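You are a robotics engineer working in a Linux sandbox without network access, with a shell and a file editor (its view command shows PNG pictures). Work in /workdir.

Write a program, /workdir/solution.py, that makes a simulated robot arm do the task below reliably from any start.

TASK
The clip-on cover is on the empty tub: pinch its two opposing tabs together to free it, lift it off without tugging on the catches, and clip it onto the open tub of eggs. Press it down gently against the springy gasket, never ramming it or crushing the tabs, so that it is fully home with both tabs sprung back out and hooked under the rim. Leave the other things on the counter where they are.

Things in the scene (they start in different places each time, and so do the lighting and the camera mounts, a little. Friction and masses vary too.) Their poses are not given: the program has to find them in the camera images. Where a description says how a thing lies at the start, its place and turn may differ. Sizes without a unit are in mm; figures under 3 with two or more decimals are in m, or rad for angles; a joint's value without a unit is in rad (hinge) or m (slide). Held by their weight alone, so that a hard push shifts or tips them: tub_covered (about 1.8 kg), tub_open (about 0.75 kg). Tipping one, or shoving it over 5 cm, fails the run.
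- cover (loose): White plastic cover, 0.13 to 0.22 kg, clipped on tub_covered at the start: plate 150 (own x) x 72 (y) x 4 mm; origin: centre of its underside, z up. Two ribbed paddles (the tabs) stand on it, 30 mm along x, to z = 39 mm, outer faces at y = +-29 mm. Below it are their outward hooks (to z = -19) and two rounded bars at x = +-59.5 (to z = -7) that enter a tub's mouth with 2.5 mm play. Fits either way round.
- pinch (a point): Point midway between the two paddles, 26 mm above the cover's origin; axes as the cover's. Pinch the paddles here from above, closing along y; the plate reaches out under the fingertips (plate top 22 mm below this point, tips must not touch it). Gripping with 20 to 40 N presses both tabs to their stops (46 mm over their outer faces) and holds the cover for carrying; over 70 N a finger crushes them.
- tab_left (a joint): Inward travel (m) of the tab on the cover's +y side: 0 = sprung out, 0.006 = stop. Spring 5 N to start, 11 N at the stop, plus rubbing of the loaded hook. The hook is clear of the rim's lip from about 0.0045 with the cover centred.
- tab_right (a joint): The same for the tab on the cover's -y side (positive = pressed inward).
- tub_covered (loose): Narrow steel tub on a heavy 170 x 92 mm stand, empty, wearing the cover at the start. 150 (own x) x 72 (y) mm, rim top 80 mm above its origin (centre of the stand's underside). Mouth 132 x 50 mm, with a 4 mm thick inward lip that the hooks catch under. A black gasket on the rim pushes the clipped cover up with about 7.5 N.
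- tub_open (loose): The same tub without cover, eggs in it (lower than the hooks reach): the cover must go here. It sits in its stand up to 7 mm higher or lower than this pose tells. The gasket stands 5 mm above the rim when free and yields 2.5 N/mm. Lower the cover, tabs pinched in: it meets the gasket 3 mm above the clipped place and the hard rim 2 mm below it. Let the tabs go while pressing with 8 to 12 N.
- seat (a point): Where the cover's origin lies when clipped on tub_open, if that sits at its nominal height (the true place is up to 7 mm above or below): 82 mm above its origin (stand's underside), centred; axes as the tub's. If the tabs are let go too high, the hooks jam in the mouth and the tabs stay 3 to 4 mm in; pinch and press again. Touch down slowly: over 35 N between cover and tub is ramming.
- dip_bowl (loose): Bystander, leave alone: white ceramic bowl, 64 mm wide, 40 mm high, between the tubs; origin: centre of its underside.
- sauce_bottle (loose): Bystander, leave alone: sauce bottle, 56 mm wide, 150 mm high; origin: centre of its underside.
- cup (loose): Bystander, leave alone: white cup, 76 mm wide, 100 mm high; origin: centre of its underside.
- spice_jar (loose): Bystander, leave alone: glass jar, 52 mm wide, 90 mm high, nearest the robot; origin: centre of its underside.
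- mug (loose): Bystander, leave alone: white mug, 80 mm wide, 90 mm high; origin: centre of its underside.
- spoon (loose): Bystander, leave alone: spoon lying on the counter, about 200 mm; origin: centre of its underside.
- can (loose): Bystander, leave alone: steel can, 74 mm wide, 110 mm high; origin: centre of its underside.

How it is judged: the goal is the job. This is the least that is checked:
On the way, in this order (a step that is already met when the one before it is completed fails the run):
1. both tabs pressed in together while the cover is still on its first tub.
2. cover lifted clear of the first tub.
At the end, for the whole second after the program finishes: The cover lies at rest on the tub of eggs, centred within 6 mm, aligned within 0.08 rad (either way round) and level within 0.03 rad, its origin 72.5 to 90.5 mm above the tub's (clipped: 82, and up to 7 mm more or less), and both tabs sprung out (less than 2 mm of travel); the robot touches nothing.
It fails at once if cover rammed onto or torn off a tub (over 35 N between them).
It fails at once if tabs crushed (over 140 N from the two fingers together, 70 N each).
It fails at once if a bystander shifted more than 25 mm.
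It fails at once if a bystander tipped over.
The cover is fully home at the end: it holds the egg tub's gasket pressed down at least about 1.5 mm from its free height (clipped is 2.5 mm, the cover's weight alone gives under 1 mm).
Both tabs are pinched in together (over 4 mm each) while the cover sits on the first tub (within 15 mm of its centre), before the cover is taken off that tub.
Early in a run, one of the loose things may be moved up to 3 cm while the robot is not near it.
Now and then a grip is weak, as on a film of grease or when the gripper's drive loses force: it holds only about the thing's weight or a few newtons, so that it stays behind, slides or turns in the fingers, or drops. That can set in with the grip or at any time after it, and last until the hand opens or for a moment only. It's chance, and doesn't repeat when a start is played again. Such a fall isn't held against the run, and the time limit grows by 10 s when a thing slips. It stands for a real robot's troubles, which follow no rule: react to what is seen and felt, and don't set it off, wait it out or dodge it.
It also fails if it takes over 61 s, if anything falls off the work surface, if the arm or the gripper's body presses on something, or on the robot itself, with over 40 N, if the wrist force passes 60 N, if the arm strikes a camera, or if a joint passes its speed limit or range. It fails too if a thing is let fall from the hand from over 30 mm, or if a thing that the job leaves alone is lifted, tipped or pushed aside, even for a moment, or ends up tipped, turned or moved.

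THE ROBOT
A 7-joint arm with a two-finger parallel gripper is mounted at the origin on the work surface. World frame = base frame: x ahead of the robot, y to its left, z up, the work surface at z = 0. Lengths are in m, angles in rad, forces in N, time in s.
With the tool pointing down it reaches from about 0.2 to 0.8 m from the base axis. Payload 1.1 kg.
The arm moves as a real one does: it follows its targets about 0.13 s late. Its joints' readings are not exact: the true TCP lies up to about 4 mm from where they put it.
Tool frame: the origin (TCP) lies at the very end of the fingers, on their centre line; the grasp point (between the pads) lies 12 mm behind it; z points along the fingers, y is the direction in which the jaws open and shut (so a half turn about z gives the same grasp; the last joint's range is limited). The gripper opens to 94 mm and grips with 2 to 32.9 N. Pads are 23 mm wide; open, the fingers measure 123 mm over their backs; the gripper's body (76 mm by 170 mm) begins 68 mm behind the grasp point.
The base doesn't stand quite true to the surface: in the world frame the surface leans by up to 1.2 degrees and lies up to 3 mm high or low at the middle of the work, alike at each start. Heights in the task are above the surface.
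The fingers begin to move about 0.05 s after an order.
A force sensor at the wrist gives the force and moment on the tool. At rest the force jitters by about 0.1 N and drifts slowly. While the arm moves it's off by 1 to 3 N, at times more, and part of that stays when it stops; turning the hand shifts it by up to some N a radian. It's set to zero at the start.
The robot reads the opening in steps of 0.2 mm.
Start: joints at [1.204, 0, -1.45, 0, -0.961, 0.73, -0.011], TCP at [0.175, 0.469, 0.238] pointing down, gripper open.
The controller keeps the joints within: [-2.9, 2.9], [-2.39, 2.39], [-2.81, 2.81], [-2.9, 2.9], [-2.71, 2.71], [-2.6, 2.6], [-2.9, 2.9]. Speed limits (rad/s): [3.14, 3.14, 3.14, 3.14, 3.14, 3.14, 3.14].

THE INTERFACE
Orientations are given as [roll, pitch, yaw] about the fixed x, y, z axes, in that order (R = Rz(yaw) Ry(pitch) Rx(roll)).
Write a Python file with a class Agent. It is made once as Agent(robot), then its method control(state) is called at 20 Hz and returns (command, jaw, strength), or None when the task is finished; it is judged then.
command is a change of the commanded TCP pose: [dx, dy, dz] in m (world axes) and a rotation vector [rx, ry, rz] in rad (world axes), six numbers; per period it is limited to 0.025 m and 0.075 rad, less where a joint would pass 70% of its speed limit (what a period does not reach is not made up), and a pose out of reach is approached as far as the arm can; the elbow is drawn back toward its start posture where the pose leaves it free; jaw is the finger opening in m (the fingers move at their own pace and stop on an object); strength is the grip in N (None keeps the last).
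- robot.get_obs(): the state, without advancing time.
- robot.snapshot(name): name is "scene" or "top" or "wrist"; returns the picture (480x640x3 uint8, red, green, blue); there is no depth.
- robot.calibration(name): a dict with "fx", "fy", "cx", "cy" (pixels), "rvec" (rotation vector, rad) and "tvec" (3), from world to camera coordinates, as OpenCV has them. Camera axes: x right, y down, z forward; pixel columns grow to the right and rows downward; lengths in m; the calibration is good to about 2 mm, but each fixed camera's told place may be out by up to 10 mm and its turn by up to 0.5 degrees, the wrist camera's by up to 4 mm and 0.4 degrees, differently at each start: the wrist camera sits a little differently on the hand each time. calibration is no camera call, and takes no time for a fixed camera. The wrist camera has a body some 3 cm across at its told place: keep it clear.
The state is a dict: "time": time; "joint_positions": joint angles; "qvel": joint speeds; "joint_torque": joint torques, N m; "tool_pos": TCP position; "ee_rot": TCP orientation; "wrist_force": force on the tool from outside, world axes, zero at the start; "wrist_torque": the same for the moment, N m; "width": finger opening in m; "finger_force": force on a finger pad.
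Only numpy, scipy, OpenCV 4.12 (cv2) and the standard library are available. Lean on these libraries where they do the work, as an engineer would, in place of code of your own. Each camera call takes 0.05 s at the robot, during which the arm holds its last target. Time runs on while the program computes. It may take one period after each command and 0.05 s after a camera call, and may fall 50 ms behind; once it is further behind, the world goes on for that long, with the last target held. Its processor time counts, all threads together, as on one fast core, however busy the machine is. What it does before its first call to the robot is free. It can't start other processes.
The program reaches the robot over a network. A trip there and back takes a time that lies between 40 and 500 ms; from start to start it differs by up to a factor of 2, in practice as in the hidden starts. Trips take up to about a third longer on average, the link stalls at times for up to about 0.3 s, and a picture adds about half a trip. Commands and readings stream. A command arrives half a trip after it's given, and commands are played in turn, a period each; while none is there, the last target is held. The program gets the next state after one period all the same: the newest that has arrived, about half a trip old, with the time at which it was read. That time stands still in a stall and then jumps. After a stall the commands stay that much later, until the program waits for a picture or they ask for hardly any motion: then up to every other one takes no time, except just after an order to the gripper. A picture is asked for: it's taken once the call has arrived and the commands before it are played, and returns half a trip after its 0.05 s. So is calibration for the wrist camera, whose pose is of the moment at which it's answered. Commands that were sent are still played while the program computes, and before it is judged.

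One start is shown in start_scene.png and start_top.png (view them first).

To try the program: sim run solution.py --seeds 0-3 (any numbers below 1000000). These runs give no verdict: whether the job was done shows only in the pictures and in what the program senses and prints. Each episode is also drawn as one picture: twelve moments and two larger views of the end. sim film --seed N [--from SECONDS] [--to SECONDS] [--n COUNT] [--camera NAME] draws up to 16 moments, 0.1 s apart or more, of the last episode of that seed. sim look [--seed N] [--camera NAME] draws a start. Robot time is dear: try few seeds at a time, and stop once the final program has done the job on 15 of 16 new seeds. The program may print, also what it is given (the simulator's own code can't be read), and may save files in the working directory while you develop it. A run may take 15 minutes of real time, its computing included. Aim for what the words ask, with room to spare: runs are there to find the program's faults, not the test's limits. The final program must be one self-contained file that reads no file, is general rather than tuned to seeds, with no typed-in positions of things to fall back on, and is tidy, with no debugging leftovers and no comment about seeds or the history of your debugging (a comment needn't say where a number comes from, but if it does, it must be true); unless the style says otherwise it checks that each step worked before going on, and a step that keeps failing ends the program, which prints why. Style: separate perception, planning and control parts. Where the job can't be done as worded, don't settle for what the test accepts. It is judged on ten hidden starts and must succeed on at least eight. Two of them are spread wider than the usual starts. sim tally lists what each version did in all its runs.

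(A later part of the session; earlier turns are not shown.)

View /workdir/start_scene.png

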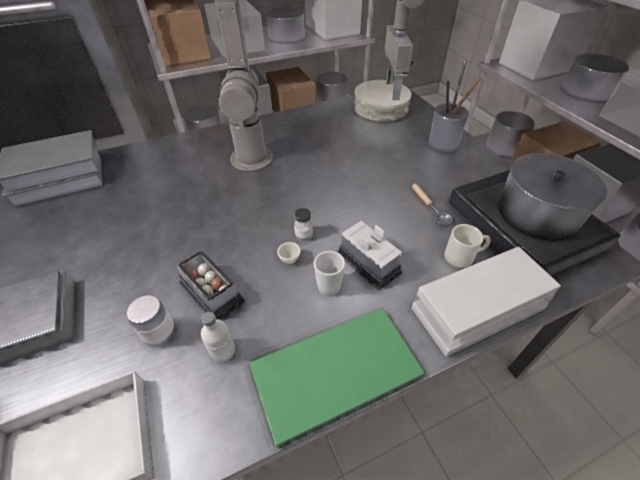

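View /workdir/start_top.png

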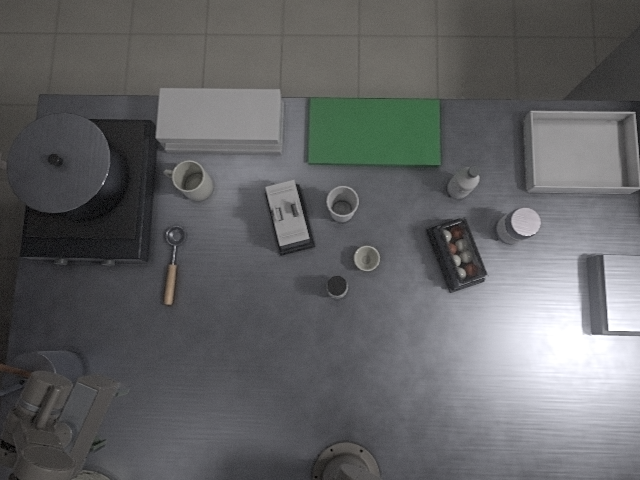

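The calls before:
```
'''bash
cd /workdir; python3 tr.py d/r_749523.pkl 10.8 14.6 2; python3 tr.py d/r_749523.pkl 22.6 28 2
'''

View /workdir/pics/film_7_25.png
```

```text
10.85 z 95.64 lead [ 0.11  0.03  1.14 -0.10 -1.91  0.63] seat [ 0.00  0.00  0.00] F [-0.17  0.15  0.08] M [-0.01 -0.01 -0.00] w 72.1/72 ff 0.0
10.96 z 95.64 lead [ 0.10  0.04  1.15 -0.11 -1.85  0.63] seat [ 0.00  0.00  0.00] F [-0.22  0.18 -0.08] M [-0.02 -0.01 -0.00] w 72.1/72 ff 0.0
11.06 z 95.63 lead [ 0.19 -0.40  1.15 -0.12 -1.78 -0.15] seat [ 0.00  0.00  0.00] F [ 0.04  0.13  0.01] M [ 0.02 -0.00  0.00] w 72.1/36 ff 0.0
11.16 z 95.64 lead [ 0.31 -0.93  1.14 -0.14 -1.71 -1.05] seat [ 0.00  0.00  0.00] F [-0.02  0.31  0.20] M [ 0.02 -0.00  0.01] w 66.4/36 ff 0.0
11.26 z 95.74 lead [ 0.30 -0.87  1.04  0.36 -1.61 -1.32] seat [ 0.00  0.00  0.00] F [-1.57  0.10  4.79] M [ 0.06  0.29  0.00] w 48.5/36 ff 9.9
11.36 z 95.76 lead [ 0.30 -0.85  1.01  0.40 -1.60 -1.30] seat [ 0.00  0.00  0.00] F [-1.80 -0.57  5.51] M [-0.12  0.33 -0.00] w 45.3/36 ff 29.9
11.46 z 95.83 lead [ 0.28 -0.85  0.95  0.42 -1.52 -1.26] seat [ 0.00  0.00  0.00] F [-1.88 -0.76  5.60] M [-0.14  0.37  0.00] w 45.3/36 ff 29.9
11.56 z 95.76 lead [ 0.29 -0.82  3.02  0.42 -1.62 -1.26] seat [196.32 373.09 -13.35] F [-1.91 -0.71  5.66] M [-0.13  0.35 -0.00] w 45.3/36 ff 29.9
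11.66 z 95.75 lead [ 0.32 -0.82  5.03  0.46 -1.69 -1.28] seat [196.30 373.10 -13.36] F [-1.84 -0.90  5.54] M [-0.13  0.35  0.00] w 45.3/36 ff 29.9
11.76 z 95.78 lead [ 0.30 -0.85  6.99  0.43 -1.64 -1.30] seat [196.33 373.12 -13.33] F [-1.80 -0.83  5.61] M [-0.13  0.36  0.01] w 45.3/36 ff 29.9
11.86 z 95.80 lead [ 0.34 -0.81  6.99  0.52 -1.83 -1.28] seat [196.28 373.10 -13.31] F [-0.18 -0.28  5.39] M [-0.02  0.02 -0.00] w 45.3/36 ff 29.9
11.95 z 95.85 lead [ 0.37 -0.81  6.99  0.52 -2.00 -1.28] seat [196.24 373.11 -13.25] F [ 1.43  0.20  5.33] M [ 0.07 -0.25 -0.00] w 45.3/36 ff 29.9
12.06 z 95.87 lead [ 0.38 -0.84  7.00  0.50 -2.05 -1.27] seat [196.24 373.14 -13.24] F [ 1.81  0.41  5.31] M [ 0.11 -0.36  0.00] w 45.3/36 ff 29.9
12.16 z 95.87 lead [ 0.36 -0.82  6.99  0.54 -2.00 -1.30] seat [196.25 373.11 -13.24] F [ 2.09  0.43  5.18] M [ 0.11 -0.39  0.01] w 45.3/36 ff 29.9
12.26 z 95.85 lead [ 0.38 -0.81  7.01  0.53 -2.08 -1.28] seat [196.24 373.12 -13.25] F [ 2.01  0.33  5.14] M [ 0.11 -0.40  0.01] w 45.3/36 ff 29.9
12.36 z 95.86 lead [ 0.38 -0.82  7.00  0.54 -2.04 -1.28] seat [196.24 373.12 -13.24] F [ 2.02  0.44  5.30] M [ 0.11 -0.40  0.01] w 45.3/36 ff 29.9
12.46 z 95.88 lead [ 0.39 -0.82  7.01  0.50 -2.08 -1.26] seat [196.23 373.13 -13.23] F [ 2.06  0.24  5.13] M [ 0.11 -0.39  0.01] w 45.3/36 ff 29.9
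12.56 z 95.87 lead [ 0.36 -0.80  7.01  0.53 -2.00 -1.26] seat [196.25 373.10 -13.24] F [ 1.99  0.34  5.29] M [ 0.11 -0.39  0.00] w 45.3/36 ff 29.9
12.66 z 95.85 lead [ 0.38 -0.80  7.03  0.53 -2.07 -1.24] seat [196.23 373.10 -13.26] F [ 2.04  0.23  5.12] M [ 0.11 -0.39  0.01] w 45.3/36 ff 29.9
12.76 z 95.87 lead [ 0.36 -0.84  7.01  0.51 -2.03 -1.33] seat [196.26 373.14 -13.24] F [ 1.90  0.29  5.20] M [ 0.11 -0.39 -0.00] w 45.3/36 ff 29.9
12.86 z 95.88 lead [ 0.37 -0.84  7.00  0.52 -2.02 -1.34] seat [196.25 373.14 -13.23] F [ 1.99  0.39  5.31] M [ 0.11 -0.39  0.00] w 45.3/36 ff 29.9
12.96 z 96.09 lead [ 0.36 -0.80  6.99  0.63 -2.27 -1.28] seat [196.25 373.10 -13.02] F [ 1.52  0.16  4.44] M [ 0.09 -0.32 -0.00] w 45.3/36 ff 29.9
13.06 z 96.85 lead [ 0.37 -0.83  6.99  0.80 -3.06 -1.30] seat [196.26 373.13 -12.25] F [ 1.29  0.26  2.64] M [ 0.11 -0.28  0.00] w 45.3/36 ff 29.9
13.16 z 97.59 lead [ 0.46 -0.83  6.99  0.96 -3.75 -1.31] seat [196.18 373.17 -11.51] F [ 1.69  0.34  0.73] M [ 0.15 -0.36 -0.00] w 45.3/36 ff 29.9
13.26 z 98.73 lead [ 1.86 -0.42  7.00  1.94 -7.31 -1.27] seat [194.73 373.30 -10.36] F [ 0.57  0.14 -1.01] M [ 0.05 -0.08 -0.00] w 45.3/36 ff 29.9
13.36 z 100.31 lead [ 2.33 -0.30  7.01  2.09 -7.92 -1.26] seat [194.26 373.37  -8.77] F [-0.05 -0.03 -1.56] M [ 0.02  0.00 -0.00] w 45.3/36 ff 29.9
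13.46 z 102.70 lead [ 1.44 -0.54  6.60  1.35 -5.10 -1.29] seat [195.23 373.28  -6.39] F [ 0.09  0.18 -1.28] M [ 0.02 -0.01  0.01] w 45.3/36 ff 29.9
13.56 z 105.21 lead [ 0.87 -0.68  6.09  0.88 -3.31 -1.30] seat [195.85 373.20  -3.89] F [-0.17  0.06 -1.14] M [ 0.01 -0.00  0.01] w 45.3/36 ff 29.9
13.65 z 107.47 lead [ 0.57 -0.75  5.82  0.62 -2.37 -1.22] seat [196.19 373.16  -1.63] F [-0.21 -0.13 -1.00] M [ 0.03 -0.00  0.00] w 45.3/36 ff 29.9
13.76 z 109.95 lead [ 0.37 -0.80  5.34  0.42 -1.72 -1.22] seat [ 196.44  373.14    0.84] F [-0.10  0.02 -1.31] M [ 0.01  0.00  0.00] w 45.3/36 ff 29.9
13.85 z 111.90 lead [ 0.29 -0.80  5.39  0.39 -1.46 -1.21] seat [ 196.55  373.12    2.80] F [-0.21  0.21 -1.43] M [ 0.01 -0.00  0.00] w 45.3/36 ff 29.9
13.96 z 114.09 lead [ 0.28 -0.78  5.21  0.41 -1.47 -1.19] seat [ 196.58  373.10    4.98] F [-0.15  0.06 -1.50] M [ 0.02 -0.00  0.00] w 45.3/36 ff 29.9
14.06 z 116.11 lead [ 0.27 -0.81  5.18  0.37 -1.43 -1.18] seat [ 196.63  373.13    7.00] F [-0.23  0.10 -1.58] M [ 0.01 -0.00  0.00] w 45.3/36 ff 29.9
14.15 z 117.95 lead [ 0.22 -0.80  5.34  0.35 -1.35 -1.17] seat [ 196.69  373.11    8.84] F [-0.05  0.03 -1.78] M [ 0.01 -0.00  0.00] w 45.3/36 ff 29.9
14.25 z 119.96 lead [ 0.23 -0.82  5.34  0.33 -1.35 -1.17] seat [ 196.72  373.13   10.85] F [-0.02  0.41 -1.18] M [ 0.01 -0.01  0.01] w 45.3/36 ff 29.9
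14.36 z 122.14 lead [ 0.21 -0.80  4.64  0.32 -1.32 -1.15] seat [ 196.76  373.12   13.03] F [ 0.07  0.14 -1.23] M [ 0.03 -0.00  0.01] w 45.3/36 ff 29.9
14.46 z 124.10 lead [ 0.23 -0.78  2.68  0.37 -1.39 -1.14] seat [ 196.76  373.12   14.99] F [-0.04  0.07 -1.14] M [ 0.02 -0.01  0.01] w 45.3/36 ff 29.9
22.62 z 133.56 lead [-2.06 -0.48 -2.22  1.69  4.97 -1.85] seat [  2.05   0.49  27.23] F [-0.03 -0.18 -1.46] M [ 0.04  0.01  0.01] w 45.3/36 ff 29.9
22.72 z 133.56 lead [-1.80 -0.23 -2.22  1.73  4.97 -1.35] seat [  1.79   0.24  27.23] F [-0.11 -0.33 -1.43] M [ 0.04  0.00 -0.00] w 45.3/36 ff 29.9
22.81 z 133.59 lead [-1.17  0.37 -3.44  1.79  5.00  0.11] seat [ 1.15 -0.36 27.25] F [ 0.07  0.31  0.14] M [-0.01 -0.00  0.01] w 45.3/36 ff 29.9
22.92 z 133.49 lead [-0.36  0.42 -4.54  0.88  4.13  1.12] seat [ 0.34 -0.41 27.15] F [ 0.05  0.18 -0.02] M [-0.00  0.01  0.00] w 45.3/36 ff 29.9
23.02 z 133.45 lead [-0.15  0.59 -5.70  0.81  4.10  1.58] seat [ 0.13 -0.58 27.10] F [ 0.23  0.25  0.01] M [-0.00  0.00 -0.00] w 45.3/36 ff 29.9
23.11 z 133.40 lead [-0.10  0.69 -5.85  0.86  4.07  1.77] seat [ 0.08 -0.68 27.06] F [ 0.35  0.06  0.25] M [-0.02 -0.02  0.00] w 45.3/36 ff 29.9
23.22 z 132.03 lead [-0.00  0.64 -5.68 -0.27  3.09  1.82] seat [-0.01 -0.64 25.69] F [-0.02 -0.05 -0.34] M [-0.00  0.00  0.01] w 45.3/36 ff 29.9
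23.32 z 130.23 lead [ 0.28  0.38 -5.08 -1.18  2.09  1.77] seat [-0.28 -0.39 23.88] F [ 0.29  0.06  0.06] M [ 0.02 -0.02  0.01] w 45.3/36 ff 29.9
23.42 z 127.85 lead [ 1.37 -0.00 -3.91 -2.24 -0.72  1.61] seat [-1.36 -0.01 21.51] F [ 0.09 -0.01  0.54] M [-0.00  0.00  0.00] w 45.3/36 ff 29.9
23.51 z 126.01 lead [ 1.86 -0.49 -3.27 -3.46 -1.95  1.59] seat [-1.85  0.48 19.68] F [ 0.14  0.29  0.42] M [ 0.00 -0.01  0.00] w 45.3/36 ff 29.9
23.61 z 124.48 lead [ 1.85 -0.54 -2.94 -3.49 -1.97  1.52] seat [-1.84  0.52 18.15] F [ 0.23  0.15  0.60] M [ 0.00 -0.01 -0.00] w 45.3/36 ff 29.9
23.72 z 123.11 lead [ 1.56 -0.22 -2.76 -2.69 -1.23  1.55] seat [-1.55  0.22 16.77] F [ 0.03  0.46  0.24] M [-0.00 -0.01  0.01] w 45.3/36 ff 29.9
23.82 z 121.85 lead [ 1.44 -0.17 -2.71 -2.46 -1.02  1.06] seat [-1.44  0.16 15.52] F [-0.30  0.51  0.23] M [-0.00 -0.01  0.01] w 45.3/36 ff 29.9
23.92 z 120.61 lead [ 1.38 -0.08 -2.66 -2.25 -0.86  1.03] seat [-1.37  0.08 14.27] F [ 0.05  0.40  0.17] M [-0.01 -0.00 -0.00] w 45.3/36 ff 29.9
24.02 z 119.40 lead [ 1.32 -0.01 -2.65 -2.10 -0.69  1.09] seat [-1.31  0.01 13.06] F [-0.03  0.37  0.16] M [-0.01 -0.01  0.00] w 45.3/36 ff 29.9
24.12 z 118.21 lead [ 1.28 -0.01 -2.66 -2.02 -0.65  1.02] seat [-1.28  0.00 11.87] F [ 0.09 -0.07  0.02] M [ 0.00 -0.01  0.00] w 45.3/36 ff 29.9
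24.22 z 117.01 lead [ 1.36  0.10 -2.66 -1.73 -0.84  0.97] seat [-1.35 -0.11 10.67] F [ 0.03  0.12  0.14] M [ 0.00 -0.01  0.01] w 45.3/36 ff 29.9
24.31 z 115.91 lead [ 1.57  0.32 -2.76 -1.15 -1.37  0.87] seat [-1.56 -0.32  9.57] F [-0.30  0.15  0.30] M [ 0.01 -0.02  0.01] w 45.3/36 ff 29.9
24.42 z 114.61 lead [ 1.55  0.30 -2.65 -1.21 -1.37  0.85] seat [-1.55 -0.31  8.26] F [-0.17  0.27  0.23] M [ 0.00 -0.01  0.01] w 45.3/36 ff 29.9
24.52 z 113.41 lead [ 1.54  0.32 -2.65 -1.13 -1.35  0.76] seat [-1.53 -0.32  7.06] F [ 0.20 -0.19 -0.12] M [-0.00 -0.00  0.01] w 45.3/36 ff 29.9
24.62 z 112.23 lead [ 1.54  0.33 -2.29 -1.10 -1.31  0.80] seat [-1.53 -0.34  5.89] F [ 0.43  0.16 -0.23] M [ 0.00  0.00 -0.00] w 45.3/36 ff 29.9
24.72 z 111.03 lead [ 1.53  0.28 -1.88 -1.20 -1.39  0.72] seat [-1.53 -0.29  4.69] F [ 0.02  0.39 -0.32] M [-0.01 -0.00  0.00] w 45.3/36 ff 29.9
24.82 z 110.09 lead [ 1.54  0.26 -1.74 -1.22 -1.42  0.71] seat [-1.53 -0.27  3.74] F [ 0.35  0.33 -0.05] M [-0.01  0.01 -0.00] w 45.3/36 ff 29.9
24.92 z 109.31 lead [ 1.48  0.27 -1.76 -1.16 -1.32  0.67] seat [-1.47 -0.28  2.96] F [-0.07  0.24  0.02] M [-0.01 -0.01  0.00] w 45.3/36 ff 29.9
25.02 z 108.56 lead [ 1.46  0.31 -1.81 -1.06 -1.23  0.71] seat [-1.46 -0.31  2.22] F [ 0.18  0.36  0.21] M [-0.01 -0.01  0.00] w 45.3/36 ff 29.9
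25.12 z 107.76 lead [ 1.48  0.28 -1.81 -1.14 -1.28  0.69] seat [-1.47 -0.29  1.41] F [ 0.35  0.24  0.53] M [ 0.01  0.01  0.01] w 45.3/36 ff 29.9
25.22 z 107.17 lead [ 1.41  0.32 -2.02 -1.00 -1.18  0.62] seat [-1.41 -0.32  0.82] F [ 0.21  0.15  1.35] M [ 0.06  0.09 -0.00] w 45.3/36 ff 29.9
25.32 z 106.60 lead [ 1.54  0.55 -2.21 -0.87 -0.95  1.25] seat [-1.53 -0.55  0.25] F [ 1.01  1.04  2.65] M [ 0.27 -0.02 -0.08] w 45.3/36 ff 29.9
25.42 z 105.98 lead [ 1.64  0.72 -2.25 -0.77 -0.77  1.68] seat [-1.63 -0.72 -0.37] F [ 1.32  1.50  3.60] M [ 0.39 -0.03 -0.11] w 45.3/36 ff 29.9
25.52 z 105.30 lead [ 1.64  0.73 -2.14 -0.73 -0.80  1.64] seat [-1.64 -0.73 -1.05] F [ 1.33  1.71  4.45] M [ 0.48 -0.00 -0.11] w 45.3/36 ff 29.9
25.62 z 104.71 lead [ 1.62  0.70 -2.03 -0.81 -0.74  1.65] seat [-1.62 -0.70 -1.64] F [ 1.42  1.84  5.64] M [ 0.58  0.02 -0.11] w 45.3/36 ff 29.9
25.68 z 104.36 lead [ 1.61  0.69 -2.07 -0.80 -0.76  1.58] seat [-1.61 -0.69 -1.99] F [ 1.42  2.08  6.40] M [ 0.65  0.02 -0.10] w 45.3/36 ff 29.9
25.82 z 103.82 lead [ 1.59  0.69 -1.81 -0.81 -0.72  1.59] seat [-1.58 -0.68 -2.53] F [ 1.59  2.22  7.74] M [ 0.74  0.05 -0.09] w 45.5/36 ff 29.9
25.92 z 103.60 lead [ 1.58  0.71 -1.82 -0.76 -0.70  1.56] seat [-1.58 -0.68 -2.75] F [ 1.24  2.57  8.39] M [ 0.78  0.06 -0.08] w 45.5/36 ff 29.9
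26.02 z 103.42 lead [ 1.57  0.73 -1.83 -0.72 -0.65  1.55] seat [-1.57 -0.69 -2.93] F [ 1.29  2.51  8.73] M [ 0.81  0.07 -0.08] w 45.5/36 ff 29.9
26.12 z 103.27 lead [ 1.57  0.77 -1.83 -0.67 -0.61  1.59] seat [-1.57 -0.71 -3.08] F [ 1.14  2.73  8.91] M [ 0.82  0.10 -0.08] w 45.5/36 ff 29.9
26.22 z 103.15 lead [ 1.59  0.78 -1.85 -0.69 -0.63  1.57] seat [-1.59 -0.70 -3.20] F [ 1.10  2.76  9.22] M [ 0.85  0.11 -0.08] w 45.5/36 ff 29.9
26.31 z 103.06 lead [ 1.58  0.79 -1.88 -0.66 -0.61  1.56] seat [-1.58 -0.69 -3.29] F [ 1.18  2.83  9.46] M [ 0.85  0.11 -0.09] w 45.5/36 ff 29.9
26.42 z 103.01 lead [ 1.55  0.86 -1.91 -0.51 -0.48  1.54] seat [-1.55 -0.73 -3.34] F [ 0.98  2.86  9.80] M [ 0.87  0.12 -0.08] w 45.5/36 ff 29.9
26.51 z 102.93 lead [ 1.55  0.87 -1.92 -0.52 -0.45  1.55] seat [-1.55 -0.71 -3.42] F [ 0.92  2.97  9.74] M [ 0.87  0.12 -0.08] w 45.5/36 ff 29.9
26.61 z 102.89 lead [ 1.55  0.90 -1.94 -0.45 -0.41  1.58] seat [-1.55 -0.72 -3.47] F [  1.00   2.97  10.00] M [ 0.88  0.13 -0.08] w 45.5/36 ff 29.9
26.72 z 102.81 lead [ 1.58  0.90 -1.90 -0.48 -0.44  1.56] seat [-1.57 -0.70 -3.54] F [  0.95   2.86  10.02] M [ 0.88  0.12 -0.07] w 45.5/46 ff 29.9
26.81 z 102.76 lead [ 1.58  0.90 -1.85 -0.45 -0.43  1.57] seat [-1.58 -0.70 -3.59] F [  0.91   2.98  10.16] M [ 0.89  0.13 -0.08] w 45.5/48 ff 29.9
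26.92 z 102.72 lead [ 1.44  1.17 -1.80  0.33  0.10  1.52] seat [-1.44 -0.96 -3.64] F [-0.58  1.44  9.18] M [ 0.56  0.23 -0.08] w 46.2/50 ff 11.3
27.02 z 102.71 lead [ 1.42  1.27 -1.79  0.58  0.20  1.58] seat [-1.42 -1.07 -3.64] F [-1.13  0.83  9.12] M [ 0.39  0.33 -0.08] w 48.2/52 ff 9.9
27.12 z 102.69 lead [ 1.41  1.28 -1.78  0.60  0.21  1.56] seat [-1.41 -1.08 -3.66] F [-1.05  0.55  8.94] M [ 0.30  0.30 -0.09] w 50.2/54 ff 8.9
27.22 z 102.69 lead [ 1.41  1.28 -1.77  0.57  0.24  1.62] seat [-1.41 -1.07 -3.67] F [-1.17  0.60  8.89] M [ 0.31  0.28 -0.09] w 52.2/56 ff 7.9
27.32 z 102.68 lead [ 1.38  1.34 -1.76  0.79  0.36  1.60] seat [-1.38 -1.13 -3.68] F [-1.58  0.69  8.87] M [ 0.27  0.39 -0.08] w 54.1/58 ff 6.9
27.42 z 102.67 lead [ 1.39  1.36 -1.75  0.79  0.36  1.65] seat [-1.40 -1.16 -3.69] F [-1.48  0.82  8.86] M [ 0.28  0.37 -0.08] w 56.1/60 ff 6.0
27.51 z 102.67 lead [ 1.36  1.23 -1.75  0.53  0.33  1.54] seat [-1.36 -1.02 -3.69] F [-1.22  2.90  8.52] M [ 0.60  0.21 -0.06] w 57.8/72 ff 3.9
27.62 z 100.96 lead [ 1.51  1.14 -0.04  0.33 -0.01  1.38] seat [-1.51 -0.94 -5.40] F [-0.35  0.48  1.26] M [-0.01  0.02  0.00] w 62.7/72 ff 0.0
27.72 z 99.87 lead [ 1.90  0.63  3.32 -1.10 -1.36  1.31] seat [-1.90 -0.47 -6.48] F [-0.06  0.64  1.49] M [-0.01 -0.01  0.00] w 70.8/72 ff 0.0
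27.82 z 99.81 lead [ 1.88  0.37 17.55 -1.03 -1.74  0.94] seat [-1.90 -0.46 -6.54] F [ 0.01  0.31  1.40] M [-0.01 -0.00  0.01] w 71.8/72 ff 0.0
27.91 z 99.81 lead [ 1.87  0.06 35.56 -0.82 -2.21  0.84] seat [-1.92 -0.46 -6.54] F [ 0.17  0.18  1.43] M [-0.01 -0.02  0.01] w 72.1/72 ff 0.0
```

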